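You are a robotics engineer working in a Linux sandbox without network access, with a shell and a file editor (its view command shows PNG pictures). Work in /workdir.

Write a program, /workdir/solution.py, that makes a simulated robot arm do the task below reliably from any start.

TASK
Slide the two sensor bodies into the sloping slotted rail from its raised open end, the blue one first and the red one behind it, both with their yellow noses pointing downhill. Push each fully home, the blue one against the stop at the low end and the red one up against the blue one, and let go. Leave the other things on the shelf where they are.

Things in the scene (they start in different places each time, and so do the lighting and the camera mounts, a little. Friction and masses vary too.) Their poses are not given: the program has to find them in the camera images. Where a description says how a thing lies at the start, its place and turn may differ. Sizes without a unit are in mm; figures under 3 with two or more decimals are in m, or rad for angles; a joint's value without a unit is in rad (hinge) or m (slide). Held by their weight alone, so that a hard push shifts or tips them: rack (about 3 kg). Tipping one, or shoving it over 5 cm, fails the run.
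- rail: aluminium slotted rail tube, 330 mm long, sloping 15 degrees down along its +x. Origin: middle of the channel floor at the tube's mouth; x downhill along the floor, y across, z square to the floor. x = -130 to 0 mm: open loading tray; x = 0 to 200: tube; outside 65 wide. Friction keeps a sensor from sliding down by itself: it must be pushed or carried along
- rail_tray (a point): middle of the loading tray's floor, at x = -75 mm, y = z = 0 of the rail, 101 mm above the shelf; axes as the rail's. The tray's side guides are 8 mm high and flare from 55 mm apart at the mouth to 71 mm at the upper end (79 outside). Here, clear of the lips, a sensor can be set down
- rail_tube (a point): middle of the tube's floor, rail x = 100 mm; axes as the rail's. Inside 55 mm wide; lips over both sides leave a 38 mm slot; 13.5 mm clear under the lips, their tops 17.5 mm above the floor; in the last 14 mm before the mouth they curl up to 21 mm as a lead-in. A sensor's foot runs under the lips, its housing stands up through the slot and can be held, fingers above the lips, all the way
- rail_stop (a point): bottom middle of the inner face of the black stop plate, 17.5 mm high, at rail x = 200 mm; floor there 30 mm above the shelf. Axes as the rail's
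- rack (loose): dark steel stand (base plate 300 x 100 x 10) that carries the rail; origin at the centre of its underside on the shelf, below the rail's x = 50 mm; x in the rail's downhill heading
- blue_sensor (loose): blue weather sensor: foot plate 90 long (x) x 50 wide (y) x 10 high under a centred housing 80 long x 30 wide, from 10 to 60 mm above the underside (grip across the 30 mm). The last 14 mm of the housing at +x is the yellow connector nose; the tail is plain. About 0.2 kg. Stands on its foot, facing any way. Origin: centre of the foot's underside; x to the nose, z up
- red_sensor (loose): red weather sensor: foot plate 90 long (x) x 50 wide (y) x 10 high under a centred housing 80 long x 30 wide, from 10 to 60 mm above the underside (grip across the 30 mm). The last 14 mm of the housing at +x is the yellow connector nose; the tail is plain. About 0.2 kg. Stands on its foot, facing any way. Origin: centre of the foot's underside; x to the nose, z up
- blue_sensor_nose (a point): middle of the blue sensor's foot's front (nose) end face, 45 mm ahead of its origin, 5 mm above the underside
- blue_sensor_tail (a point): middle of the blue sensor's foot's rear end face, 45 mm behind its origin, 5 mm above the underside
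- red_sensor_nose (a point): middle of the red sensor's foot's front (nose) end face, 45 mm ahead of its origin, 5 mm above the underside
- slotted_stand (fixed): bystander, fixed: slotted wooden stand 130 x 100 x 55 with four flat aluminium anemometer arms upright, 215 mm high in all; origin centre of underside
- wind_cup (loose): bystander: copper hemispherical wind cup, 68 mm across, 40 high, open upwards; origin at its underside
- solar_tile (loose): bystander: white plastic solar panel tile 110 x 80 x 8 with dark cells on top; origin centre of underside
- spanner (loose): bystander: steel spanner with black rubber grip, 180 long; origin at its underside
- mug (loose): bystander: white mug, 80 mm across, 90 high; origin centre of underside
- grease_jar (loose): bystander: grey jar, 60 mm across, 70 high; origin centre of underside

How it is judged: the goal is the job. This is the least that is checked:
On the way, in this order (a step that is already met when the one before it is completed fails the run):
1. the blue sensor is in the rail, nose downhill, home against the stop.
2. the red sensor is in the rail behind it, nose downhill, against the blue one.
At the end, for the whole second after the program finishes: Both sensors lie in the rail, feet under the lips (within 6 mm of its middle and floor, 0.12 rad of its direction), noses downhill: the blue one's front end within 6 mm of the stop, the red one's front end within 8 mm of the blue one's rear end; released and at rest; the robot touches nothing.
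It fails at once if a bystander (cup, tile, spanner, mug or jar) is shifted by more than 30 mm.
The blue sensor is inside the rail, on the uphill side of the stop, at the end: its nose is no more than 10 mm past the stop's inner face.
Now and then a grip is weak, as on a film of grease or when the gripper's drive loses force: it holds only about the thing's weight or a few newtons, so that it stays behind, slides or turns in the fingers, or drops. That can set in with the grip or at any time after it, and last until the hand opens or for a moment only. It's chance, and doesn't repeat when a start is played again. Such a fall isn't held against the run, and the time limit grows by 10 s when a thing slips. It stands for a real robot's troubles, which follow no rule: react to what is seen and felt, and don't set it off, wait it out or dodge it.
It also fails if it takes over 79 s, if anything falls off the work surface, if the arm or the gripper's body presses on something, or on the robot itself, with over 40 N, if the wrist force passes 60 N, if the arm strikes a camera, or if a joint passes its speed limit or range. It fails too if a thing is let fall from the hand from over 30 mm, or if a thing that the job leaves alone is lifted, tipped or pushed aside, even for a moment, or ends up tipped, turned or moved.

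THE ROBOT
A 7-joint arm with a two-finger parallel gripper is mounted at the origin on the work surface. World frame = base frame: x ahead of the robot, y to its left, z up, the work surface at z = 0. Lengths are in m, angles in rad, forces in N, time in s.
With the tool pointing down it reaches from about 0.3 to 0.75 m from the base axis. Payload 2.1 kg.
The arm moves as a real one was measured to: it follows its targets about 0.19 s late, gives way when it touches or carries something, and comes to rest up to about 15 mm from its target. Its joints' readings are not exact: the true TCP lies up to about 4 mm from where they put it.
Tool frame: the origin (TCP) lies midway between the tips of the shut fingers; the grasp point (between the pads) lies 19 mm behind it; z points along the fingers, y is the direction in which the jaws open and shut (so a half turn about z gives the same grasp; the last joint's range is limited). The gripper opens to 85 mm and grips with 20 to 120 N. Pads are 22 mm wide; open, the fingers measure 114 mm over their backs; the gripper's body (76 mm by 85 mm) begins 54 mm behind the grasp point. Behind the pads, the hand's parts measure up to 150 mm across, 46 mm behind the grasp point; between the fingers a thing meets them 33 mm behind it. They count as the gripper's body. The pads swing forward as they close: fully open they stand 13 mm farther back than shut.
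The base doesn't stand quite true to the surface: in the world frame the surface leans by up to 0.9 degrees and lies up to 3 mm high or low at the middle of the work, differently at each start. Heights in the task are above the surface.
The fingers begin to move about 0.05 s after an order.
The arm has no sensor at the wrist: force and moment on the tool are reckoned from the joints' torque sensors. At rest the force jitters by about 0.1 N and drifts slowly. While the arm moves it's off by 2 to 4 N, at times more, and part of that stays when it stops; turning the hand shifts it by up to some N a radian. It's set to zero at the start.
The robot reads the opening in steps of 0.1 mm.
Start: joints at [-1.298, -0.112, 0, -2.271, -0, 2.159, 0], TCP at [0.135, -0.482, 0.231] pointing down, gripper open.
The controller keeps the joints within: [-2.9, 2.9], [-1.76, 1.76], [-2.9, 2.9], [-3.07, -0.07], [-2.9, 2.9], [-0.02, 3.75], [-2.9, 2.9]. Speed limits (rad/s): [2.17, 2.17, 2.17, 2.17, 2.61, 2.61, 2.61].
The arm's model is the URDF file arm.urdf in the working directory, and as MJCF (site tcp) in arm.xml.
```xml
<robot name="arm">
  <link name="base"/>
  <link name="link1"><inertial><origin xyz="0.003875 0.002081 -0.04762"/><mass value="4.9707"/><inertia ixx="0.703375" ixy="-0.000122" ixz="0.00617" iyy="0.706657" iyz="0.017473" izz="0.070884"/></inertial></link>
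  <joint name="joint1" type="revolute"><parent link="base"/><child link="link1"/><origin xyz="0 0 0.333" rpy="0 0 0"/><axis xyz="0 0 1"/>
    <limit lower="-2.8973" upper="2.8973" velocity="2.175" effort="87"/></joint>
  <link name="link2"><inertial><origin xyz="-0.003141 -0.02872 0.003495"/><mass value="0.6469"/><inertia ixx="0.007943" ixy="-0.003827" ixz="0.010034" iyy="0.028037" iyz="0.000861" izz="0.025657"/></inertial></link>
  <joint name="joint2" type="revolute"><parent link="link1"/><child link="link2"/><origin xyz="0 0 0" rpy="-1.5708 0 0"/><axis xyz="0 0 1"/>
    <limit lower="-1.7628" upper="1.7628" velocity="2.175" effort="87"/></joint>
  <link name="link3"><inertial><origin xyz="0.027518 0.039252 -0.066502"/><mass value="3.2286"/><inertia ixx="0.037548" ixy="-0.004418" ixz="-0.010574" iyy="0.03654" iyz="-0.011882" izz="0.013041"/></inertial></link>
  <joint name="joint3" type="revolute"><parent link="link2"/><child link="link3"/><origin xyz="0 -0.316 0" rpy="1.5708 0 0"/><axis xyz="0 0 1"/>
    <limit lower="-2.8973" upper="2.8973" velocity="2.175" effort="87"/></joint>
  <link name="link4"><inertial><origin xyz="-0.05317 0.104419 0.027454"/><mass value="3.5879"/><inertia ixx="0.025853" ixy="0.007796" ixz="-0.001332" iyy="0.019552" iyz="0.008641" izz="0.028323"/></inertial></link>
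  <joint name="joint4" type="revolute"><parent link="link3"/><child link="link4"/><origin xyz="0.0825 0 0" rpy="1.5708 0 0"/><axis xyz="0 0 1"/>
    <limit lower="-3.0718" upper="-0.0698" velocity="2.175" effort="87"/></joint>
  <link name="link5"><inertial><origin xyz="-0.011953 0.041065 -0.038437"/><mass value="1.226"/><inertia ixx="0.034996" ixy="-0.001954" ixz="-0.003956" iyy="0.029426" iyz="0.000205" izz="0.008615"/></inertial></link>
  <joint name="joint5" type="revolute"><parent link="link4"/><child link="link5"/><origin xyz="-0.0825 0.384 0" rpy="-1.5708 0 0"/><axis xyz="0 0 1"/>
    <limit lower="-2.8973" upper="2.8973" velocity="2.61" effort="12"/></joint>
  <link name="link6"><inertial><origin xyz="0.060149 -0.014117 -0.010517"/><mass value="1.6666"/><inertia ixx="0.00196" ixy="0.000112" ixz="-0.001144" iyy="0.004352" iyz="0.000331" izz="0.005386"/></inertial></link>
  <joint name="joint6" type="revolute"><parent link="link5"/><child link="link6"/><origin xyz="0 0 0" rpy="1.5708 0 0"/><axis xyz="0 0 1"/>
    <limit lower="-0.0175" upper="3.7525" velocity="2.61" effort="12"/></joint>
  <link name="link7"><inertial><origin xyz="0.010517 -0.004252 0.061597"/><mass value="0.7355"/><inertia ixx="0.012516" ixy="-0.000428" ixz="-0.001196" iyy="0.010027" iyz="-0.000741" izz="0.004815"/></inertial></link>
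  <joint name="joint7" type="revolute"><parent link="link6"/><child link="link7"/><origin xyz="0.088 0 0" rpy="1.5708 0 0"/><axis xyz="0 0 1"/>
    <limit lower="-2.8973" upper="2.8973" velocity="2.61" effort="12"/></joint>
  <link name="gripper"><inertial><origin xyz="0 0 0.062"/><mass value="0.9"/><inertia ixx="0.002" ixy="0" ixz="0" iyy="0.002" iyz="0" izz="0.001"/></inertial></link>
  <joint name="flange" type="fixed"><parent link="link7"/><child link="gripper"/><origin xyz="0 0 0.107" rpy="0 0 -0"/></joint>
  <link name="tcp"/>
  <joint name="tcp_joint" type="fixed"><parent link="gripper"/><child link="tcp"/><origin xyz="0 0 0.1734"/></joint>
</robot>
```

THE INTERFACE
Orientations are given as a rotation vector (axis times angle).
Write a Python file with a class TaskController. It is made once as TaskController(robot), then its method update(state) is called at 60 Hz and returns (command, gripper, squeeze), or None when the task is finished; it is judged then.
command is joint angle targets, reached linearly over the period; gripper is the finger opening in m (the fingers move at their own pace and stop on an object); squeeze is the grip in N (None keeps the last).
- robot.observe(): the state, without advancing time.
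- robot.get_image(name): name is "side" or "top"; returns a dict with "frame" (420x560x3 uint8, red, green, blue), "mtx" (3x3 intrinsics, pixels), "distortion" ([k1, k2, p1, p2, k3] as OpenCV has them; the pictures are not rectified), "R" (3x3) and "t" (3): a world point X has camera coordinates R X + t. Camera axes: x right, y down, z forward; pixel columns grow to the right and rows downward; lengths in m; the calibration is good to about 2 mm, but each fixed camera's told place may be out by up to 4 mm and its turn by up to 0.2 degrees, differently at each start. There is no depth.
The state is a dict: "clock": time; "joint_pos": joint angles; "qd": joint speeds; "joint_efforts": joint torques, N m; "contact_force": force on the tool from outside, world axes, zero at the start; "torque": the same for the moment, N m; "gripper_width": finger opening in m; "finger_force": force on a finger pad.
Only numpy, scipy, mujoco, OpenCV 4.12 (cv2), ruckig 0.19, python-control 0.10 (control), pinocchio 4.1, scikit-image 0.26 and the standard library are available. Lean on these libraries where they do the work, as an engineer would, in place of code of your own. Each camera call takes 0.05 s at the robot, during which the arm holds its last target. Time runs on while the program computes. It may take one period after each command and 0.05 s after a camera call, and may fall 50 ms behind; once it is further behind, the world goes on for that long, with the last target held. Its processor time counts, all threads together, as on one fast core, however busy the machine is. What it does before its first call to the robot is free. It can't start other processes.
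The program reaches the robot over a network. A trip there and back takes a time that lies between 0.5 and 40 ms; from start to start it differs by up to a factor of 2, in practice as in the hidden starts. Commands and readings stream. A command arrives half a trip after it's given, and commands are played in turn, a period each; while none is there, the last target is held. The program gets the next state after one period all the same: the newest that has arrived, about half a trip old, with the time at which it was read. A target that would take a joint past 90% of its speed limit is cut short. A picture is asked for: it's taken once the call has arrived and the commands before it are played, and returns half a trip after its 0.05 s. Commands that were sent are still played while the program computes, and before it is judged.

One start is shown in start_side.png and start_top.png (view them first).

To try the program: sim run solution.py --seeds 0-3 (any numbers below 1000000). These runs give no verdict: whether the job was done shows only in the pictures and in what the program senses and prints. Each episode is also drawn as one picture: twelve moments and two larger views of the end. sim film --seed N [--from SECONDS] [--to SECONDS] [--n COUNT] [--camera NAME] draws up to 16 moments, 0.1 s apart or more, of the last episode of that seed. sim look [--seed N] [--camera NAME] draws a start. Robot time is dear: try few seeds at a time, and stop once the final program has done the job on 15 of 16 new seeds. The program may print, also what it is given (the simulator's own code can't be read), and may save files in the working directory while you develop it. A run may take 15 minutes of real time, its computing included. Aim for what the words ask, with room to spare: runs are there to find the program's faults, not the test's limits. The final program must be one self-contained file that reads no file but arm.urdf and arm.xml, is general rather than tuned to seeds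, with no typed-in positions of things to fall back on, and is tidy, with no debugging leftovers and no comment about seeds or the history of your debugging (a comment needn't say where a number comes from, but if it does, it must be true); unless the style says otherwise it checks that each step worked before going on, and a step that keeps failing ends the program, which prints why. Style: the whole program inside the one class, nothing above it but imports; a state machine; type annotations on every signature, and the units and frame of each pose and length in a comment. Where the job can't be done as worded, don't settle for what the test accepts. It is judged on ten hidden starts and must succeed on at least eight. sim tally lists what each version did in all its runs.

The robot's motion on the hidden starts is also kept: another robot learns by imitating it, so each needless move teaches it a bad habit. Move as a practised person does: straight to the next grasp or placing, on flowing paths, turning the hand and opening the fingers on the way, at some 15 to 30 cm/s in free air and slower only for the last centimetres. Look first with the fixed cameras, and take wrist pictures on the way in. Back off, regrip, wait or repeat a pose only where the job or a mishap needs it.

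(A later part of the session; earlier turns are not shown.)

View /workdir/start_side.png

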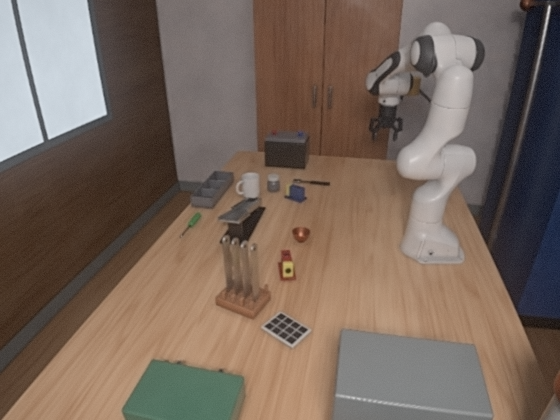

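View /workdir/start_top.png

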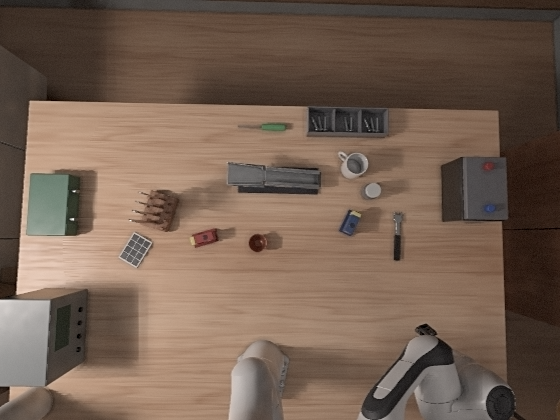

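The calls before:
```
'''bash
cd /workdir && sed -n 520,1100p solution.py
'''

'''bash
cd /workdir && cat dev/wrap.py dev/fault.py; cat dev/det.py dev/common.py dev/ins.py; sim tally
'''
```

```text
        across = np.r_[start[1] - target[1], target[0] - start[0], 0, 0, 0, 0]

        def cost(path: np.ndarray) -> float:
            to_stand = np.linalg.norm(path[:, :2] - self.stand, axis=1)
            to_base = np.linalg.norm(path[:, :2], axis=1)
            intrusion = np.maximum(0.17 - to_stand, 0) ** 2 + np.maximum(0.38 - to_base, 0) ** 2
            length = np.linalg.norm(np.diff(path[:, :3], axis=0), axis=1).sum()
            return length + 150 * intrusion.mean()

        bows = (line + 4 * share * (1 - share) * bow * across for bow in np.linspace(-0.4, 0.4, 33))
        return [(hand, self.FAST) for hand in min(bows, key=cost)[1:]]

    # ---------------------------------------------------------------------------------- motion

    def _goal(self) -> np.ndarray:
        """The hand at which the plan ends."""
        return self.hand + self.plan.sum(axis=0)

    def _move(self, legs: list[tuple[np.ndarray, float]], blend: float,
              overlap: Optional[int] = None) -> None:
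        """Adds straight legs (hand, m/s) to the plan, their corners rounded over `blend` s."""
        hands = np.array([self._goal()] + [hand for hand, _ in legs])
        steps = np.diff(hands, axis=0)
        turns = np.abs(np.c_[np.diff(self._wrist_angle(hands.T)), 2 * steps[:, 4:]]).max(axis=1)
        lengths = np.linalg.norm(steps[:, :3], axis=1)
        spans = np.maximum(lengths / [speed for _, speed in legs], turns / self.TURN_RATE)
        times = np.r_[0, np.cumsum(spans)]
        ticks = np.arange(0, times[-1] + 1.5 * self.DT, self.DT)
        path = np.column_stack([np.interp(ticks, times, column) for column in hands.T])
        bell = self._bell(blend)
        overlap = min(self.plan_tail, len(bell)) if overlap is None else overlap
        self._superpose(signal.convolve(np.diff(path, axis=0), bell, method="direct"),
                        max(len(self.plan) - overlap, 0))
        self.plan_tail = len(bell)

    def _nudge(self, shift: np.ndarray, duration: float) -> None:
        """Shifts the rest of the plan by a world vector, m, starting now."""
        self._superpose(self._bell(duration) * np.r_[shift, 0, 0, 0], 0)

    def _halt(self) -> None:
        """Drops the plan and brakes smoothly; in contact, also stops pressing."""
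        step = self.plan[0] if len(self.plan) else np.zeros(6)
        self.plan = np.outer(np.linspace(1, 0, 3 if self.compliant else 12), step)
        self.plan_tail = 0
        if self.compliant:
            self._nudge(self._tcp(self.now["joint_pos"])[:3, 3] - self._goal()[:3], 0.25)

    def _bell(self, duration: float) -> np.ndarray:
        """A column of smoothly rising and falling weights, one per period, that sum to one."""
        window = signal.windows.hann(round(duration / self.DT) + 2)[1:-1, None]
        return window / window.sum()

    def _superpose(self, steps: np.ndarray, first: int) -> None:
        missing = max(first + len(steps) - len(self.plan), 0)
        self.plan = np.pad(self.plan, ((0, missing), (0, 0)))
        self.plan[first:first + len(steps)] += steps

    def _tcp(self, q: np.ndarray) -> np.ndarray:
        """The tool frame's pose at joint angles q; leaves the model in that posture."""
        self.data.qpos[:] = q
        mujoco.mj_fwdPosition(self.model, self.data)
        pose = np.eye(4)
        pose[:3, :3], pose[:3, 3] = self.data.site_xmat[0].reshape(3, 3), self.data.site_xpos[0]
        return pose

    def _due(self) -> tuple[np.ndarray, np.ndarray]:
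        """The joint angles and the hand that the delayed arm should have reached by now."""
        clocks, *columns = np.array(self.history).T
        due = np.array([np.interp(self.now["clock"] - self.DELAY, clocks, c) for c in columns])
        return due[:7], due[7:]

    def _servo(self) -> np.ndarray:
        """Advances the plan one period; returns the joint targets that make the arm follow it."""
        if len(self.plan):
            self.hand, self.plan = self.hand + self.plan[0], self.plan[1:]
        wanted = self._pose(self.hand[:3], *self.hand[3:5], self.hand[5] + np.pi)
        q, jac, flange_jac = self.q_ref, np.zeros((6, 7)), np.zeros((6, 7))
        for _ in range(2):
            tcp = self._tcp(q)
            mujoco.mj_jacSite(self.model, self.data, jac[:3], jac[3:], 0)
            turn = Rotation.from_matrix(wanted[:3, :3] @ tcp[:3, :3].T).as_rotvec()
            elbow_up = -0.02 * q[2] * np.eye(7)[2]
            twist = np.r_[wanted[:3, 3] - tcp[:3, 3], turn] - jac @ elbow_up
            q = q + elbow_up + np.linalg.lstsq(jac, twist, rcond=1e-3)[0]
        qd = (q - self.q_ref) / self.DT
        qdd = np.clip((qd - self.qd_ref) / self.DT, -8, 8)
        self.q_ref, self.qd_ref = q, qd
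        self.history.append(np.r_[self.now["clock"], q, self.hand])

        # The arm's servo is a soft spring: offset its target by the torque that the motion needs.
        flange = self.model.body("gripper").id
        mujoco.mj_jacBody(self.model, self.data, flange_jac[:3], flange_jac[3:], flange)
        spring = np.diag(self.JOINT_SPRING) + flange_jac.T * self.FLANGE_SPRING @ flange_jac
        damper = np.diag(self.JOINT_DAMPER) + flange_jac.T * self.FLANGE_DAMPER @ flange_jac
        error = np.zeros(7) if self.compliant else self._due()[0] - self.now["joint_pos"]
        friction = 0.95 * self.JOINT_FRICTION * np.tanh((qd + 2 * error) / 0.012) + self.JOINT_BIAS
        self.friction += 0.4 * (friction - self.friction)
        torque = np.zeros(7)
        mujoco.mj_mulM(self.model, self.data, torque, qdd)
        torque += damper @ qd + self.friction + self.loaded * self.SENSOR_WEIGHT * jac[2]
        return q + np.linalg.solve(spring, torque) + 0.4 * np.clip(error, -0.03, 0.03)

    # ------------------------------------------------------------------------ vision: the tools

    def _look(self, camera: str) -> SimpleNamespace:
        """Takes a picture and splits it into three maps, scaled to the bare wooden surface.

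        light  brightness
        wood   colourfulness along the wood's hue: zero on metal, negative on blue
        paint  colourfulness across it: zero on wood, shadow and metal alike, positive on the
               sensors' bodies, negative on their yellow noses
        """
        image = self.robot.get_image(camera)
        self.now = self.robot.observe()
        rotation = np.array(image["R"])
        view = SimpleNamespace(  # eye: the camera's place in the world frame, m
            rotation=rotation, eye=self.camera_shift[camera] - rotation.T @ image["t"],
            matrix=np.array(image["mtx"]), distortion=np.array(image["distortion"], float))
        frame = image["frame"].astype(np.float32)
        light = cv2.cvtColor(frame, cv2.COLOR_RGB2GRAY)
        a, b = frame[..., 0] - frame[..., 1], frame[..., 1] - frame[..., 2]
        pixels = self._project(view, np.pad(self.grid[self.in_reach][::7], ((0, 0), (0, 1))))
        surface = tuple(np.clip(pixels[:, ::-1], 0, np.array(light.shape) - 1).astype(int).T)
        light0, a0, b0 = (np.median(channel[surface]) for channel in (light, a, b))
        view.light = light / light0
        view.wood = (a * a0 + b * b0) / (a0 * a0 + b0 * b0)
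        view.paint = (a * b0 - b * a0) / (a0 * a0 + b0 * b0)
        whiteness = cv2.blur(view.light, (3, 3)) - view.wood
        white = (whiteness[surface] > 0.5) & (np.abs(view.wood[surface]) < 0.35)
        if white.any():  # take out the lamps' colour cast
            view.paint -= whiteness * np.median(view.paint[surface][white] / whiteness[surface][white])
        return view

    @staticmethod
    def _project(view: SimpleNamespace, points: np.ndarray) -> np.ndarray:
        """Pixel (column, row) of world points, m."""
        local = (points.reshape(-1, 3) - view.eye) @ view.rotation.T
        pixels = cv2.projectPoints(local, np.zeros(3), np.zeros(3), view.matrix, view.distortion)[0]
        return pixels.reshape(*points.shape[:-1], 2)

    def _plan_view(self, view: SimpleNamespace, image: np.ndarray, height: float) -> np.ndarray:
        """Resamples a map onto the search grid, laid at a height above the surface, m."""
        points = np.dstack([self.grid, np.full(self.in_reach.shape, self.rack[2, 3] + height)])
        pixels = self._project(view, points).astype(np.float32)
        return cv2.remap(image.astype(np.float32), pixels, None, cv2.INTER_LINEAR)

    def _find_rectangle(self, plan: np.ndarray, length: float, width: float) -> np.ndarray:
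        """World (x, y, yaw) of the length x width patch, m, that stands out most in a plan view."""
        half = int(length / 2 / self.CELL) + 6
        x, y = np.mgrid[-half:half + 1, -half:half + 1] * self.CELL
        matches = []
        for yaw in np.linspace(0, np.pi, 36, endpoint=False):
            outside = np.maximum(np.abs(x * np.cos(yaw) + y * np.sin(yaw)) - length / 2,
                                 np.abs(y * np.cos(yaw) - x * np.sin(yaw)) - width / 2) / self.CELL
            patch = np.clip(0.5 - outside, 0, 1)
            border = np.clip(2.5 - outside, 0, 1) - patch
            template = (patch / patch.sum() - border / border.sum()).astype(np.float32)
            score = cv2.matchTemplate(np.pad(plan, half), template, cv2.TM_CCORR)[self.in_reach]
            matches.append((score.max(), *self.grid[self.in_reach][score.argmax()], yaw))
        return np.array(max(matches)[1:])

    @staticmethod
    def _box(x: Sequence[float], y: Sequence[float], z: Sequence[float]) -> np.ndarray:
        """The corners, m, of a box whose spans are given in mm."""
        return np.array([[a, b, c] for a in sorted(x) for b in sorted(y) for c in sorted(z)]) / 1000

    def _window(self, view: SimpleNamespace, points: np.ndarray) -> tuple[slice, slice]:
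        """The picture's rows and columns around some world points, m."""
        pixels = self._project(view, points).reshape(-1, 2)
        size = np.array(view.light.shape[::-1])
        low = np.clip(pixels.min(axis=0) - 7, 0, size - 8).astype(int)
        high = np.clip(pixels.max(axis=0) + 8, low + 8, size).astype(int)
        return slice(low[1], high[1]), slice(low[0], high[0])

    @staticmethod
    def _coloured(view: SimpleNamespace, window: tuple[slice, slice]) -> np.ndarray:
        """Marks a window's pixels on and just around brightly coloured things."""
        strong = np.hypot(view.paint[window], np.minimum(view.wood[window], 0)) > 0.25
        strong = cv2.medianBlur(np.uint8(strong), 3)
        return cv2.dilate(strong, cv2.getStructuringElement(cv2.MORPH_ELLIPSE, (7, 7)))

    def _render(self, view: SimpleNamespace, boxes: np.ndarray,
                window: tuple[slice, slice]) -> np.ndarray:
        """How much of each pixel each box's three near faces cover, blurred as the camera blurs.

        `boxes` holds world corners, m, the farthest box first.
        """
        rows, cols = np.mgrid[window]
        quads = self._project(view, boxes)[:, self.BOX_FACES]
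        inward = (np.roll(quads, -1, axis=2) - quads)[..., ::-1] * [1, -1]
        area = (inward * quads).sum(axis=(2, 3)).reshape(-1, 3, 2)  # negative if facing the camera
        near = np.arange(len(boxes))[:, None], area.argmin(axis=2) + [0, 2, 4]
        inward = inward[near] / (np.linalg.norm(inward[near], axis=3, keepdims=True) + 1e-9)
        offsets = 0.5 - (inward * quads[near]).sum(axis=3, keepdims=True)
        lines = np.concatenate([inward, offsets], axis=3).reshape(-1, 3).astype(np.float32)
        pixels = np.array([cols.ravel(), rows.ravel(), np.ones(rows.size)], np.float32)
        inside = np.clip(lines @ pixels, 0, 1).reshape(-1, 3, 4, rows.size)
        cover = np.maximum(inside[:, :, :2] + inside[:, :, 2:] - 1, 0).prod(axis=2)
        cover[area.min(axis=2) >= 0] = 0
        unhidden = np.ones(rows.size, np.float32)
        for faces in cover[::-1]:
            left = np.maximum(1 - faces.sum(axis=0), 0)
            faces *= unhidden
            unhidden *= left
        return cv2.GaussianBlur(cover.reshape(-1, *rows.shape).transpose(1, 2, 0).copy(), (0, 0), 1.3)

    @staticmethod
    def _cost(misfit: np.ndarray, noise: float) -> float:
        """A sum of squares up to the noise level, and of magnitudes beyond it."""
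        return float(np.sum(np.hypot(misfit, noise) - noise))

    def _fit(self, misfit: Callable[[np.ndarray], np.ndarray], guess: np.ndarray, free: list[int],
             turn: float, noise: float, scan: bool = True) -> tuple[np.ndarray, float]:
        """Refines the `free` ones of a pose's own (x, y, z, yaw, pitch, roll); also gives the cost.

        `turn` is the angle, rad, that changes the picture about as much as a shift of 1 mm.
        """
        steps = np.diag([0.001, 0.001, 0.001, turn, turn, turn])[:, free]
        origin = np.full(len(free), 100.0)  # makes the solver's relative steps even

        def placed(values: np.ndarray) -> np.ndarray:
            change = steps @ (values - origin)
            return guess @ self._pose(change[:3], *change[3:])

        start = origin
        for axis in np.eye(len(free))[::-1] if scan else []:
            start = min((start + offset * axis for offset in (0, -7, 7)),
                        key=lambda values: self._cost(misfit(placed(values)), noise))
        fit = optimize.least_squares(
            lambda values: misfit(placed(values)), start, diff_step=0.003, loss="soft_l1",
            f_scale=noise, xtol=1e-3, ftol=1e-3, max_nfev=12)
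        return placed(fit.x), self._cost(fit.fun, noise)

    # ----------------------------------------------------------------------- vision: the things

    def _fit_rack(self, view: SimpleNamespace, guess: np.ndarray) -> tuple[np.ndarray, float]:
        """Refines the rack's pose on its edges; also returns the share of them that it explains."""
        near = np.sign(self._apply(np.linalg.inv(guess), view.eye)[1]) or 1.0
        parts = [self._box((200, 206), (-32.5, 32.5), (-4, 17.5)),  # mm, rail frame: stop
                 self._box((0, 200), (-32.5, 32.5), (-4, 0)),  # tube floor
                 self._box((-130, 0), (-39.5, 39.5), (-4, 0))]  # tray floor
        for side in (-near, near):  # lips and flared guides
            guide = self._box((-130, 0), (27.5 * side, 31.5 * side), (0, 8))
            guide[:4, 1] += 0.008 * side
            parts += [self._box((0, 200), (19 * side, 32.5 * side), (0, 17.5)), guide]
        boxes = np.array([self._box((-150, 150), (-50, 50), (0, 10)),  # mm, rack frame: base plate
                          self._box((-120, -95), (-23, 23), (10, 94)),  # post
                          *self._apply(self.rail_in_rack, np.array(parts))])
        window = self._window(view, self._apply(guess, boxes))
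        plain = self._coloured(view, window) == 0

        def edges(image: np.ndarray) -> np.ndarray:
            return (image - cv2.blur(image, (7, 7)))[plain]

        seen = edges(np.dstack([cv2.GaussianBlur(view.light[window], (0, 0), 1.1), view.wood[window]]))

        def misfit(pose: np.ndarray) -> np.ndarray:
            faces = edges(self._render(view, self._apply(pose, boxes), window))
            shades = np.linalg.solve(faces.T @ faces + 0.05 * np.eye(faces.shape[1]), faces.T @ seen)
            return (seen - faces @ shades).ravel()

        rack, cost = self._fit(misfit, guess, [0, 1, 3], 0.008, 0.05)
        return rack, 1 - cost / self._cost(seen, 0.05)

    def _find_rack(self, top: SimpleNamespace) -> Optional[np.ndarray]:
        """The rack's pose as the top camera sees it."""
        grey = np.clip(2.5 * (0.65 - top.wood / np.maximum(top.light, 0.4)), 0, 1)
        x, y, yaw = self._find_rectangle(self._plan_view(top, grey, 0.05), 0.335, 0.1)
        overhang = self._pose([0.02, 0, 0])  # m, rack frame: the tray reaches past the base plate
        rack, explained = max((self._fit_rack(top, self._pose([x, y, 0], heading) @ overhang)
                               for heading in (yaw, yaw - np.pi)), key=lambda fit: fit[1])
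        return rack if explained > 0.3 else None

    def _reconcile(self, top: SimpleNamespace, side: SimpleNamespace, rack: np.ndarray) -> None:
        """Triangulates the tray, and shifts both cameras so that they agree on where it is."""
        tray = self._apply(self.rail_in_rack, np.array([-0.05, 0, 0]))  # m, rack frame
        seen = [self._apply(pose, tray) for pose in (rack, self._fit_rack(side, rack)[0])]
        weight = np.diag([0, 0, 2.0])  # the surface's height is known better than the cameras' aim
        moment = weight @ seen[0]
        for view, point in zip((top, side), seen):
            ray = (point - view.eye) / np.linalg.norm(point - view.eye)
            across = np.eye(3) - np.outer(ray, ray)
            weight, moment = weight + across, moment + across @ point
        agreed = np.linalg.solve(weight, moment)
        self.camera_shift = {"top": agreed - seen[0], "side": agreed - seen[1]}
        top.eye = top.eye + self.camera_shift["top"]
        self.rack = self._pose(self.camera_shift["top"]) @ rack

    def _map_obstacles(self, top: SimpleNamespace) -> None:
        """Finds the slotted stand, a busy brown patch, and measures the bare surface."""
        detail = cv2.blur(np.abs(top.light - cv2.blur(top.light, (5, 5))), (3, 3))
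        busy = np.clip(detail / 0.025 - 1.2, 0, 1) * (cv2.blur(top.light, (5, 5)) < 0.95)
        brown = np.clip(14 * top.paint / np.maximum(top.wood, 0.3) - 0.5, 0, 1)
        wooden = ndimage.minimum_filter(top.wood, 3) > 0.45
        plan = self._plan_view(top, np.maximum(busy, brown) * wooden, 0.04)
        for sensor in self.sensors.values():
            plan[np.linalg.norm(self.grid - sensor[:2, 3], axis=2) < 0.06] = 0
        self.stand = self.grid[self.in_reach][ndimage.gaussian_filter(plan, 5)[self.in_reach].argmax()]
        bare = wooden & (cv2.blur(detail, (5, 5)) < 0.06) & (np.abs(top.paint) < 0.2)
        self.room = self.CELL * ndimage.distance_transform_edt(self._plan_view(top, bare, 0) > 0.5)

    def _sensor_boxes(self, view: SimpleNamespace,
                      sensor: np.ndarray) -> tuple[np.ndarray, np.ndarray]:
        """A sensor's three boxes (sensor frame, m), farthest first, and the sign of their paint."""
        eye = self._apply(np.linalg.inv(sensor), view.eye)
        under_lips = self._in_channel(sensor) and self._in_rail(sensor[:3, 3])[0] > 0
        foot = self._box((-45, 45), (-19, 19) if under_lips else (-25, 25), (0, 10)), 1
        body = self._box((-40, 26), (-15, 15), (10, 60)), 1
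        nose = self._box((26, 40), (-15, 15), (10, 60)), -1
        parts = [body, nose] if eye[0] > 0.026 else [nose, body]
        parts = [foot, *parts] if eye[2] > self.FOOT_HEIGHT else [*parts, foot]
        return np.array([box for box, _ in parts]), np.array([sign for _, sign in parts])

    def _sensor_misfit(self, view: SimpleNamespace, colour: str, guess: np.ndarray,
                       held: bool = False) -> Callable[[Optional[np.ndarray]], np.ndarray]:
        """Returns a function that compares the picture with a sensor drawn at a pose near `guess`.

        Given None, it draws the scene without that sensor. Each face's colour is fitted. The other
        sensor is drawn too if it shows close by, and so is the near finger if the sensor is held.
        """
        boxes, groups = self._sensor_boxes(view, guess)
        window = self._window(view, self._apply(guess, boxes))
        farther, nearer = [], []
        for name, other in self.sensors.items():
            origins = np.array([other[:3, 3], guess[:3, 3]])
            if name != colour and np.linalg.norm(np.subtract(*self._project(view, origins))) < 40:
                other_boxes, signs = self._sensor_boxes(view, other)
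                if np.argmin(np.linalg.norm(origins - view.eye, axis=1)) == 0:
                    nearer, groups = [*self._apply(other, other_boxes)], np.r_[groups, 2 * signs]
                else:
                    farther, groups = [*self._apply(other, other_boxes)], np.r_[2 * signs, groups]
        if held:
            side = np.sign(self._apply(np.linalg.inv(guess), view.eye)[1]) or 1.0
            nearer.append(self._apply(guess, self._box((-11, 11), (15 * side, 25 * side), (32, 90))))
        groups = np.repeat(groups, 3)  # the faces of one group are of much the same colour
        alike = np.equal.outer(groups, groups)
        evenness = 1.5 * (1.001 * np.eye(len(groups)) - alike / alike.sum(axis=1))

        weights = np.array([1, 0.3])  # of paint and wood
        seen = np.dstack([view.paint[window], view.wood[window]]).reshape(-1, 2) * weights
        behind = cv2.inpaint(np.uint8(np.clip(100 * view.wood[window] + 50, 0, 255)),
                             self._coloured(view, window), 2, cv2.INPAINT_TELEA)
        behind = np.outer(behind / 100 - 0.5, weights * [0, 1])

        def misfit(pose: Optional[np.ndarray]) -> np.ndarray:
            own = self._apply(guess, 0 * boxes) if pose is None else self._apply(pose, boxes)
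            cover = self._render(view, np.array([*farther, *own, *nearer]), window).reshape(len(seen), -1)
            faces, bare = cover[:, :len(groups)], seen - behind * (1 - cover.sum(axis=1, keepdims=True))
            shades = np.linalg.solve(faces.T @ faces + evenness, faces.T @ bare)
            shades[shades[:, 0] * groups < 0, 0] = 0
            return (bare - faces @ shades).ravel()

        return misfit

    def _sensor_guesses(self, colour: str, top: SimpleNamespace,
                        fallen: bool) -> list[tuple[np.ndarray, np.ndarray]]:
        """The ways in which a sensor might rest on or near patches of its colour.

        Each is the pose of a frame on its support, under its middle, and its pose in that frame.
        """
        body = np.clip(-top.wood if colour == "blue" else top.paint * (top.wood > 0.3), 0, 1.5)
        plan = self._plan_view(top, body, 0.04) * self.in_reach
        postures = []
        for roll in (0, self.LYING_ROLL, -self.LYING_ROLL) if fallen else (0,):
            rolled = self._pose([0, 0, 0], 0, 0, roll)
            rim = self._apply(rolled, self._box((-45, 45), (-25, 25), (0, 10)))  # m, rolled foot
            postures.append(self._pose([0.006, -0.025 * rolled[1, 2], -rim[:, 2].min()]) @ rolled)
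        guesses = []
        for cell in peak_local_max(cv2.blur(plan, (5, 5)), 7, threshold_rel=0.6, num_peaks=3):
            near = np.linalg.norm(self.grid - self.grid[tuple(cell)], axis=2) < 0.05
            points, weights = self.grid[near], plan[near] ** 2
            axis = np.linalg.eigh(np.cov(points.T, aweights=weights))[1][:, 1]
            ray = np.r_[np.average(points, axis=0, weights=weights), self.rack[2, 3] + 0.04] - top.eye

            def under(support: np.ndarray) -> np.ndarray:
                """The support's (x, y, 0), m, beneath the patch."""
                eye, way = self._apply(np.linalg.inv(support), top.eye), ray @ support[:3, :3]
                return (eye + way * (0.04 - eye[2]) / way[2]) * [1, 1, 0]

            supports = [self._pose([0, 0, self.rack[2, 3]])]
            x, y, _ = under(self._rail())
            if -0.135 < x < self.STOP_X and abs(y) < 0.04:
                lips = self._rail() @ self._pose([0, 0, self.LIPS_Z])
                supports = [self._rail(), lips] if fallen and x > -0.03 else [self._rail()]
            for support in supports:
                along = np.r_[axis, 0] @ support[:3, :3]
                for yaw in np.arctan2(along[1], along[0]) + np.array([0, np.pi]):
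                    guesses += [(support @ self._pose(under(support), yaw), rest) for rest in postures]
        return guesses

    def _yellowness(self, top: SimpleNamespace, sensor: np.ndarray) -> float:
        """How yellow the picture is where a sensor's pose puts its nose; bare wood gives one."""
        nose = np.array([0.034, 0, 0.035]) + sensor[2, :3] * [0, 0.015, 0.025]  # m, sensor frame
        pixel = self._project(top, self._apply(sensor, nose[None])).T[::-1]
        return float(ndimage.map_coordinates(top.wood - 2 * top.paint, pixel, order=1)[0])

    def _find_sensor(self, colour: str, top: SimpleNamespace,
                     side: Optional[SimpleNamespace] = None) -> bool:
        """Updates a sensor's pose. With a side view, it may have fallen over or onto the lips."""
        found = []
        for guess, rest in self._sensor_guesses(colour, top, fallen=side is not None):
            misfit = self._sensor_misfit(top, colour, guess @ rest)
            frame, cost = self._fit(lambda pose: misfit(pose @ rest), guess, [0, 1, 3], 0.03, 0.1)
            gain, sensor = self._cost(misfit(None), 0.1) - cost, frame @ rest
            if side is not None:
                misfit = self._sensor_misfit(side, colour, sensor)
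                gain += self._cost(misfit(None), 0.1) - self._cost(misfit(sensor), 0.1)
            yellowness = self._yellowness(top, sensor)
            if yellowness > 1.1:
                found.append((gain * min(yellowness, 1.4), sensor))
        if found:
            self.sensors[colour] = max(found, key=lambda candidate: candidate[0])[1]
        return bool(found)
```

```text
import pickle, hashlib, time, numpy as np
_ns={}
exec(compile(open('/workdir/solution.py').read(),'solution.py','exec'),_ns)
Base=_ns['TaskController']
class Spy:
    def __init__(s,r): s.r=r; s.ims=[]; s.c=None
    def observe(s): return s.r.observe()
    def get_image(s,n):
        a=s.c.now['clock']; im=s.r.get_image(n); s.ims.append(dict(name=n,im=im,t0=a,s=s.r.observe(),state=s.c.state,colour=s.c.colour,facing=s.c.facing)); return im
class Logged(Base):
    def __init__(s,r):
        s.spy=Spy(r); s.spy.c=s; s.log=[]; s.last=None; s.line=[]; s.dumped=False; super().__init__(s.spy)
    def _correct_aim(s):
        r=yield from super()._correct_aim(); s.line.append(f"aim{np.round(s.aim[1:]*1e3,1)}{'' if r else '!'}"); return r
    def update(s,st):
        t=time.process_time(); out=super().update(st)
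        if s.state!=s.last: s.line.append(f"{s.state}@{st['clock']:.1f}"); s.last=s.state
        s.log.append(dict(s=st,out=out,state=s.state,colour=s.colour,hand=s.hand.copy(),q=s.q_ref.copy(),rail=s._rail(),cpu=time.process_time()-t,aim=s.aim.copy()))
        if out is None or (st['clock']>70 and not s.dumped):
            s.dumped=True; h=hashlib.md5(np.array(s.spy.ims[0]['im']['t']).tobytes()).hexdigest()[:6]
            pickle.dump(dict(log=s.log,ims=s.spy.ims,shift=s.camera_shift,stand=s.stand,rack=s.rack,sensors=s.sensors),open(f'/workdir/data/run_{h}.pkl','wb'))
            print(h,' '.join(s.line))
            for c,T in s.sensors.items(): print(c,np.round((s._in_rail(T[:3,3])-[s._home_x(c),0,0])*1e3,1),end=' ')
        return out
TaskController=Logged
exec(open('/workdir/dev/wrap.py').read())
F=open('/workdir/dev/fault.txt').read().split()
class TaskController(Logged):
    used=None; t0=None
    def once(s,kind):
        s.used=s.used or set(); key=f'{kind}:{s.colour}'
        if key in F and key not in s.used: s.used.add(key); return True
        return False
    def _correct_aim(s):
        r=yield from super()._correct_aim()
        if s.once('aim'): s._nudge(s._rail()[:3,1]*.011,.25)
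        return r
    def _plan_grasp(s,T):
        h,o=super()._plan_grasp(T)
        if s.once('pitch'): h[4]+=np.radians(12)*s.facing
        if s.once('high'): h[2]+=.017
        return h,o
    def _carry(s):
        for kind,sg in (('topL',1),('topR',-1)):
            if s.once(kind):
                g=s._goal(); s.compliant=False; out=np.r_[-g[:2]/np.linalg.norm(g[:2])*.04,0,0,0,0]
                s._move([(g+out+[0,0,.08,0,0,0],.2),(g+out+[0,0,.07,0,0,sg*1.3],.2)],.4)
                yield from s._hold_until(0); yield from s._open(.085)
                b=np.r_[s._pose([0,0,0],*s.hand[3:])[:3,2],0,0,0]; s._move([(s._goal()+.08*b,.15)],.3)
                while len(s.plan): yield
                return 'inspect'
        return (yield from super()._carry())
    def update(s,st):
        out=super().update(st)
        if out is None: return out
        if s.state=='carry' and 30<len(s.plan)<75 and s.once('drop'): s.t0=(st['clock'],.3,.04)
        if s.state=='slide' and s._in_rail(s.hand[:3])[0]>-.01 and s.once('stay'): s.t0=(st['clock'],.55,.034)
        if s.state=='slide' and s._in_rail(s.hand[:3])[0]>-.01 and s.once('lag'): s.t0=(st['clock'],.2,.034)
        if s.t0 and st['clock']<s.t0[0]+s.t0[1]: return out[0],s.t0[2],out[2]
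        return out
from off import *
from multiprocessing import Pool
base=ld(2)
def one(s):
    if s<100: d=ld(s)
    else:
        d=dict(base); d['top']=dict(base['top']); d['top']['frame']=cv2.imread(f'data/look/{s}.png')[...,::-1].copy()
    c=TC(Fake(d)); t=time.process_time(); top=c._look('top'); res=[]; o=c._fit_rack
    c._fit_rack=lambda v,g:(res.append(o(v,g)),res[-1])[1]
    c.rack=c._find_rack(top); row=[s,res[1][1],res[1][1]-res[0][1]]
    for n in c.ORDER:
        H=[]
        for g,rest in c._sensor_guesses(n,top,False):
            m=c._sensor_misfit(top,n,g@rest); f,co=c._fit(lambda p:m(p@rest),g,[0,1,3],.03,.1); H.append((c._cost(m(None),.1)-co,c._yellowness(top,f@rest)))
        H.sort(reverse=True); ok=[h for h in H if h[1]>.15]
        row+=[H[0][0],H[0][1],H[1][0]/H[0][0],max(h[1] for h in H[1:]),len(H)]; c._find_sensor(n,top)
    c._map_obstacles(top); row+=[time.process_time()-t]+[c._room_for_hand(T) for T in c.sensors.values()]
    S=[c._apply(c._pose([*c.stand,0]),c._box((-4,4),(-4,4),(0,215))),c._apply(c._rail(),c._box((-130,0),(-40,40),(0,1)))]+[c._apply(T,c._box((-45,60),(-25,25),(0,1))) for T in c.sensors.values()]
    im=draw(c,top,d['top']['frame'],S,(95,130,395,290),1); cv2.putText(im,str(s),(5,15),0,.5,(255,255,0),1)
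    return row,im
if __name__=='__main__':
    r=Pool(4).map(one,list(range(24))+list(range(100,200))); R=np.array([x[0] for x in r])
    for k,n in enumerate('rack rackmargin bgain bnose bratio bothernose bn rgain rnose rratio rothernose rn t'.split(),1):
        i=np.argsort(R[:,k]); print(n,[(int(R[j,0]),round(float(R[j,k]),2)) for j in (*i[:3],*i[-3:])])
    print(R[abs(R[:,-2:]).max(1)>0][:,[0,-2,-1]])
    grid([x[1][:135,:140] for x in r],13)
import pickle,numpy as np,cv2
np.set_printoptions(precision=4,suppress=True,linewidth=170)
def ld(i): return pickle.load(open(f'/workdir/data/s{i}.pkl','rb'))
def grid(ims,n,path='/tmp/m.png'):
    ims=list(ims)
    while len(ims)%n: ims.append(np.zeros_like(ims[0]))
    cv2.imwrite(path,np.vstack([np.hstack(ims[i:i+n]) for i in range(0,len(ims),n)])[...,::-1])
import mujoco
from scipy.spatial.transform import Rotation as Ro
_m=mujoco.MjModel.from_xml_path('/workdir/arm.xml'); _d=mujoco.MjData(_m)
def fk(q):
    _d.qpos[:]=q; mujoco.mj_kinematics(_m,_d); mujoco.mj_comPos(_m,_d)
    J=np.zeros((6,7)); mujoco.mj_jacSite(_m,_d,J[:3],J[3:],0)
    return _d.site_xpos[0].copy(), _d.site_xmat[0].reshape(3,3).copy(), J
from off import *
out=[]
for h in sys.argv[1:]:
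    D=pickle.load(open(f'data/run_{h}.pkl','rb')); ims=[I for I in D['ims'] if I['state']=='inspect']
    for a,b in list(zip(ims[::2],ims[1::2])):
        c=TC(Fake({'s':a['s'],'top':a['im'],'side':b['im']})); c.camera_shift=D['shift']; c.rack=D['rack']; top,side=c._look('top'),c._look('side'); print(h,round(a['t0'],1))
        for n in c.ORDER:
            rows=[]
            for g,rest in c._sensor_guesses(n,top,True):
                m=c._sensor_misfit(top,n,g@rest); f,co=c._fit(lambda p:m(p@rest),g,[0,1,3],.03,.1); T=f@rest; ms=c._sensor_misfit(side,n,T)
                rows.append(np.r_[c._cost(m(None),.1)-co,c._cost(ms(None),.1)-c._cost(ms(T),.1),c._yellowness(top,T),T[:3,3],T[2,1],np.arctan2(T[1,0],T[0,0])])
            rows.sort(key=lambda r:-r[0]-r[1]); print(' ',n); [print('    ',r.round(2)) for r in rows[:3]]; c._find_sensor(n,top,side)
        S=[c._apply(T,x) for T in c.sensors.values() for x in SB]
        out.append(np.hstack([draw(c,top,a['im']['frame'],S,(130,140,410,330),2),draw(c,side,b['im']['frame'],S,(190,150,380,340),2)]))
grid(out,2)
version 1, dev/snap.py: 24 runs, on seeds 0-23; peak wrist force 0 N, highest fall 0 mm, largest shift of a thing to be left alone 0 mm
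version 2, dev/ident.py: 2 runs, on seeds 0-1; peak wrist force 2 N, highest fall 0 mm, largest shift of a thing to be left alone 0 mm
version 3, dev/wrap.py: 12 runs, on seeds 0-9; peak wrist force 13 N, highest fall 1 mm, largest shift of a thing to be left alone 0 mm
version 4, dev/wrap.py: 4 runs, on seeds 9,106,151,196; peak wrist force 10 N, highest fall 15 mm, largest shift of a thing to be left alone 0 mm
version 5, dev/fault.py: 3 runs, on seeds 10,13,19; peak wrist force 10 N, highest fall 134 mm, largest shift of a thing to be left alone 0 mm
version 6, dev/fault.py: 2 runs, on seeds 10,19; peak wrist force 11 N, highest fall 31 mm, largest shift of a thing to be left alone 0 mm
The program as it stands hasn't run.
```

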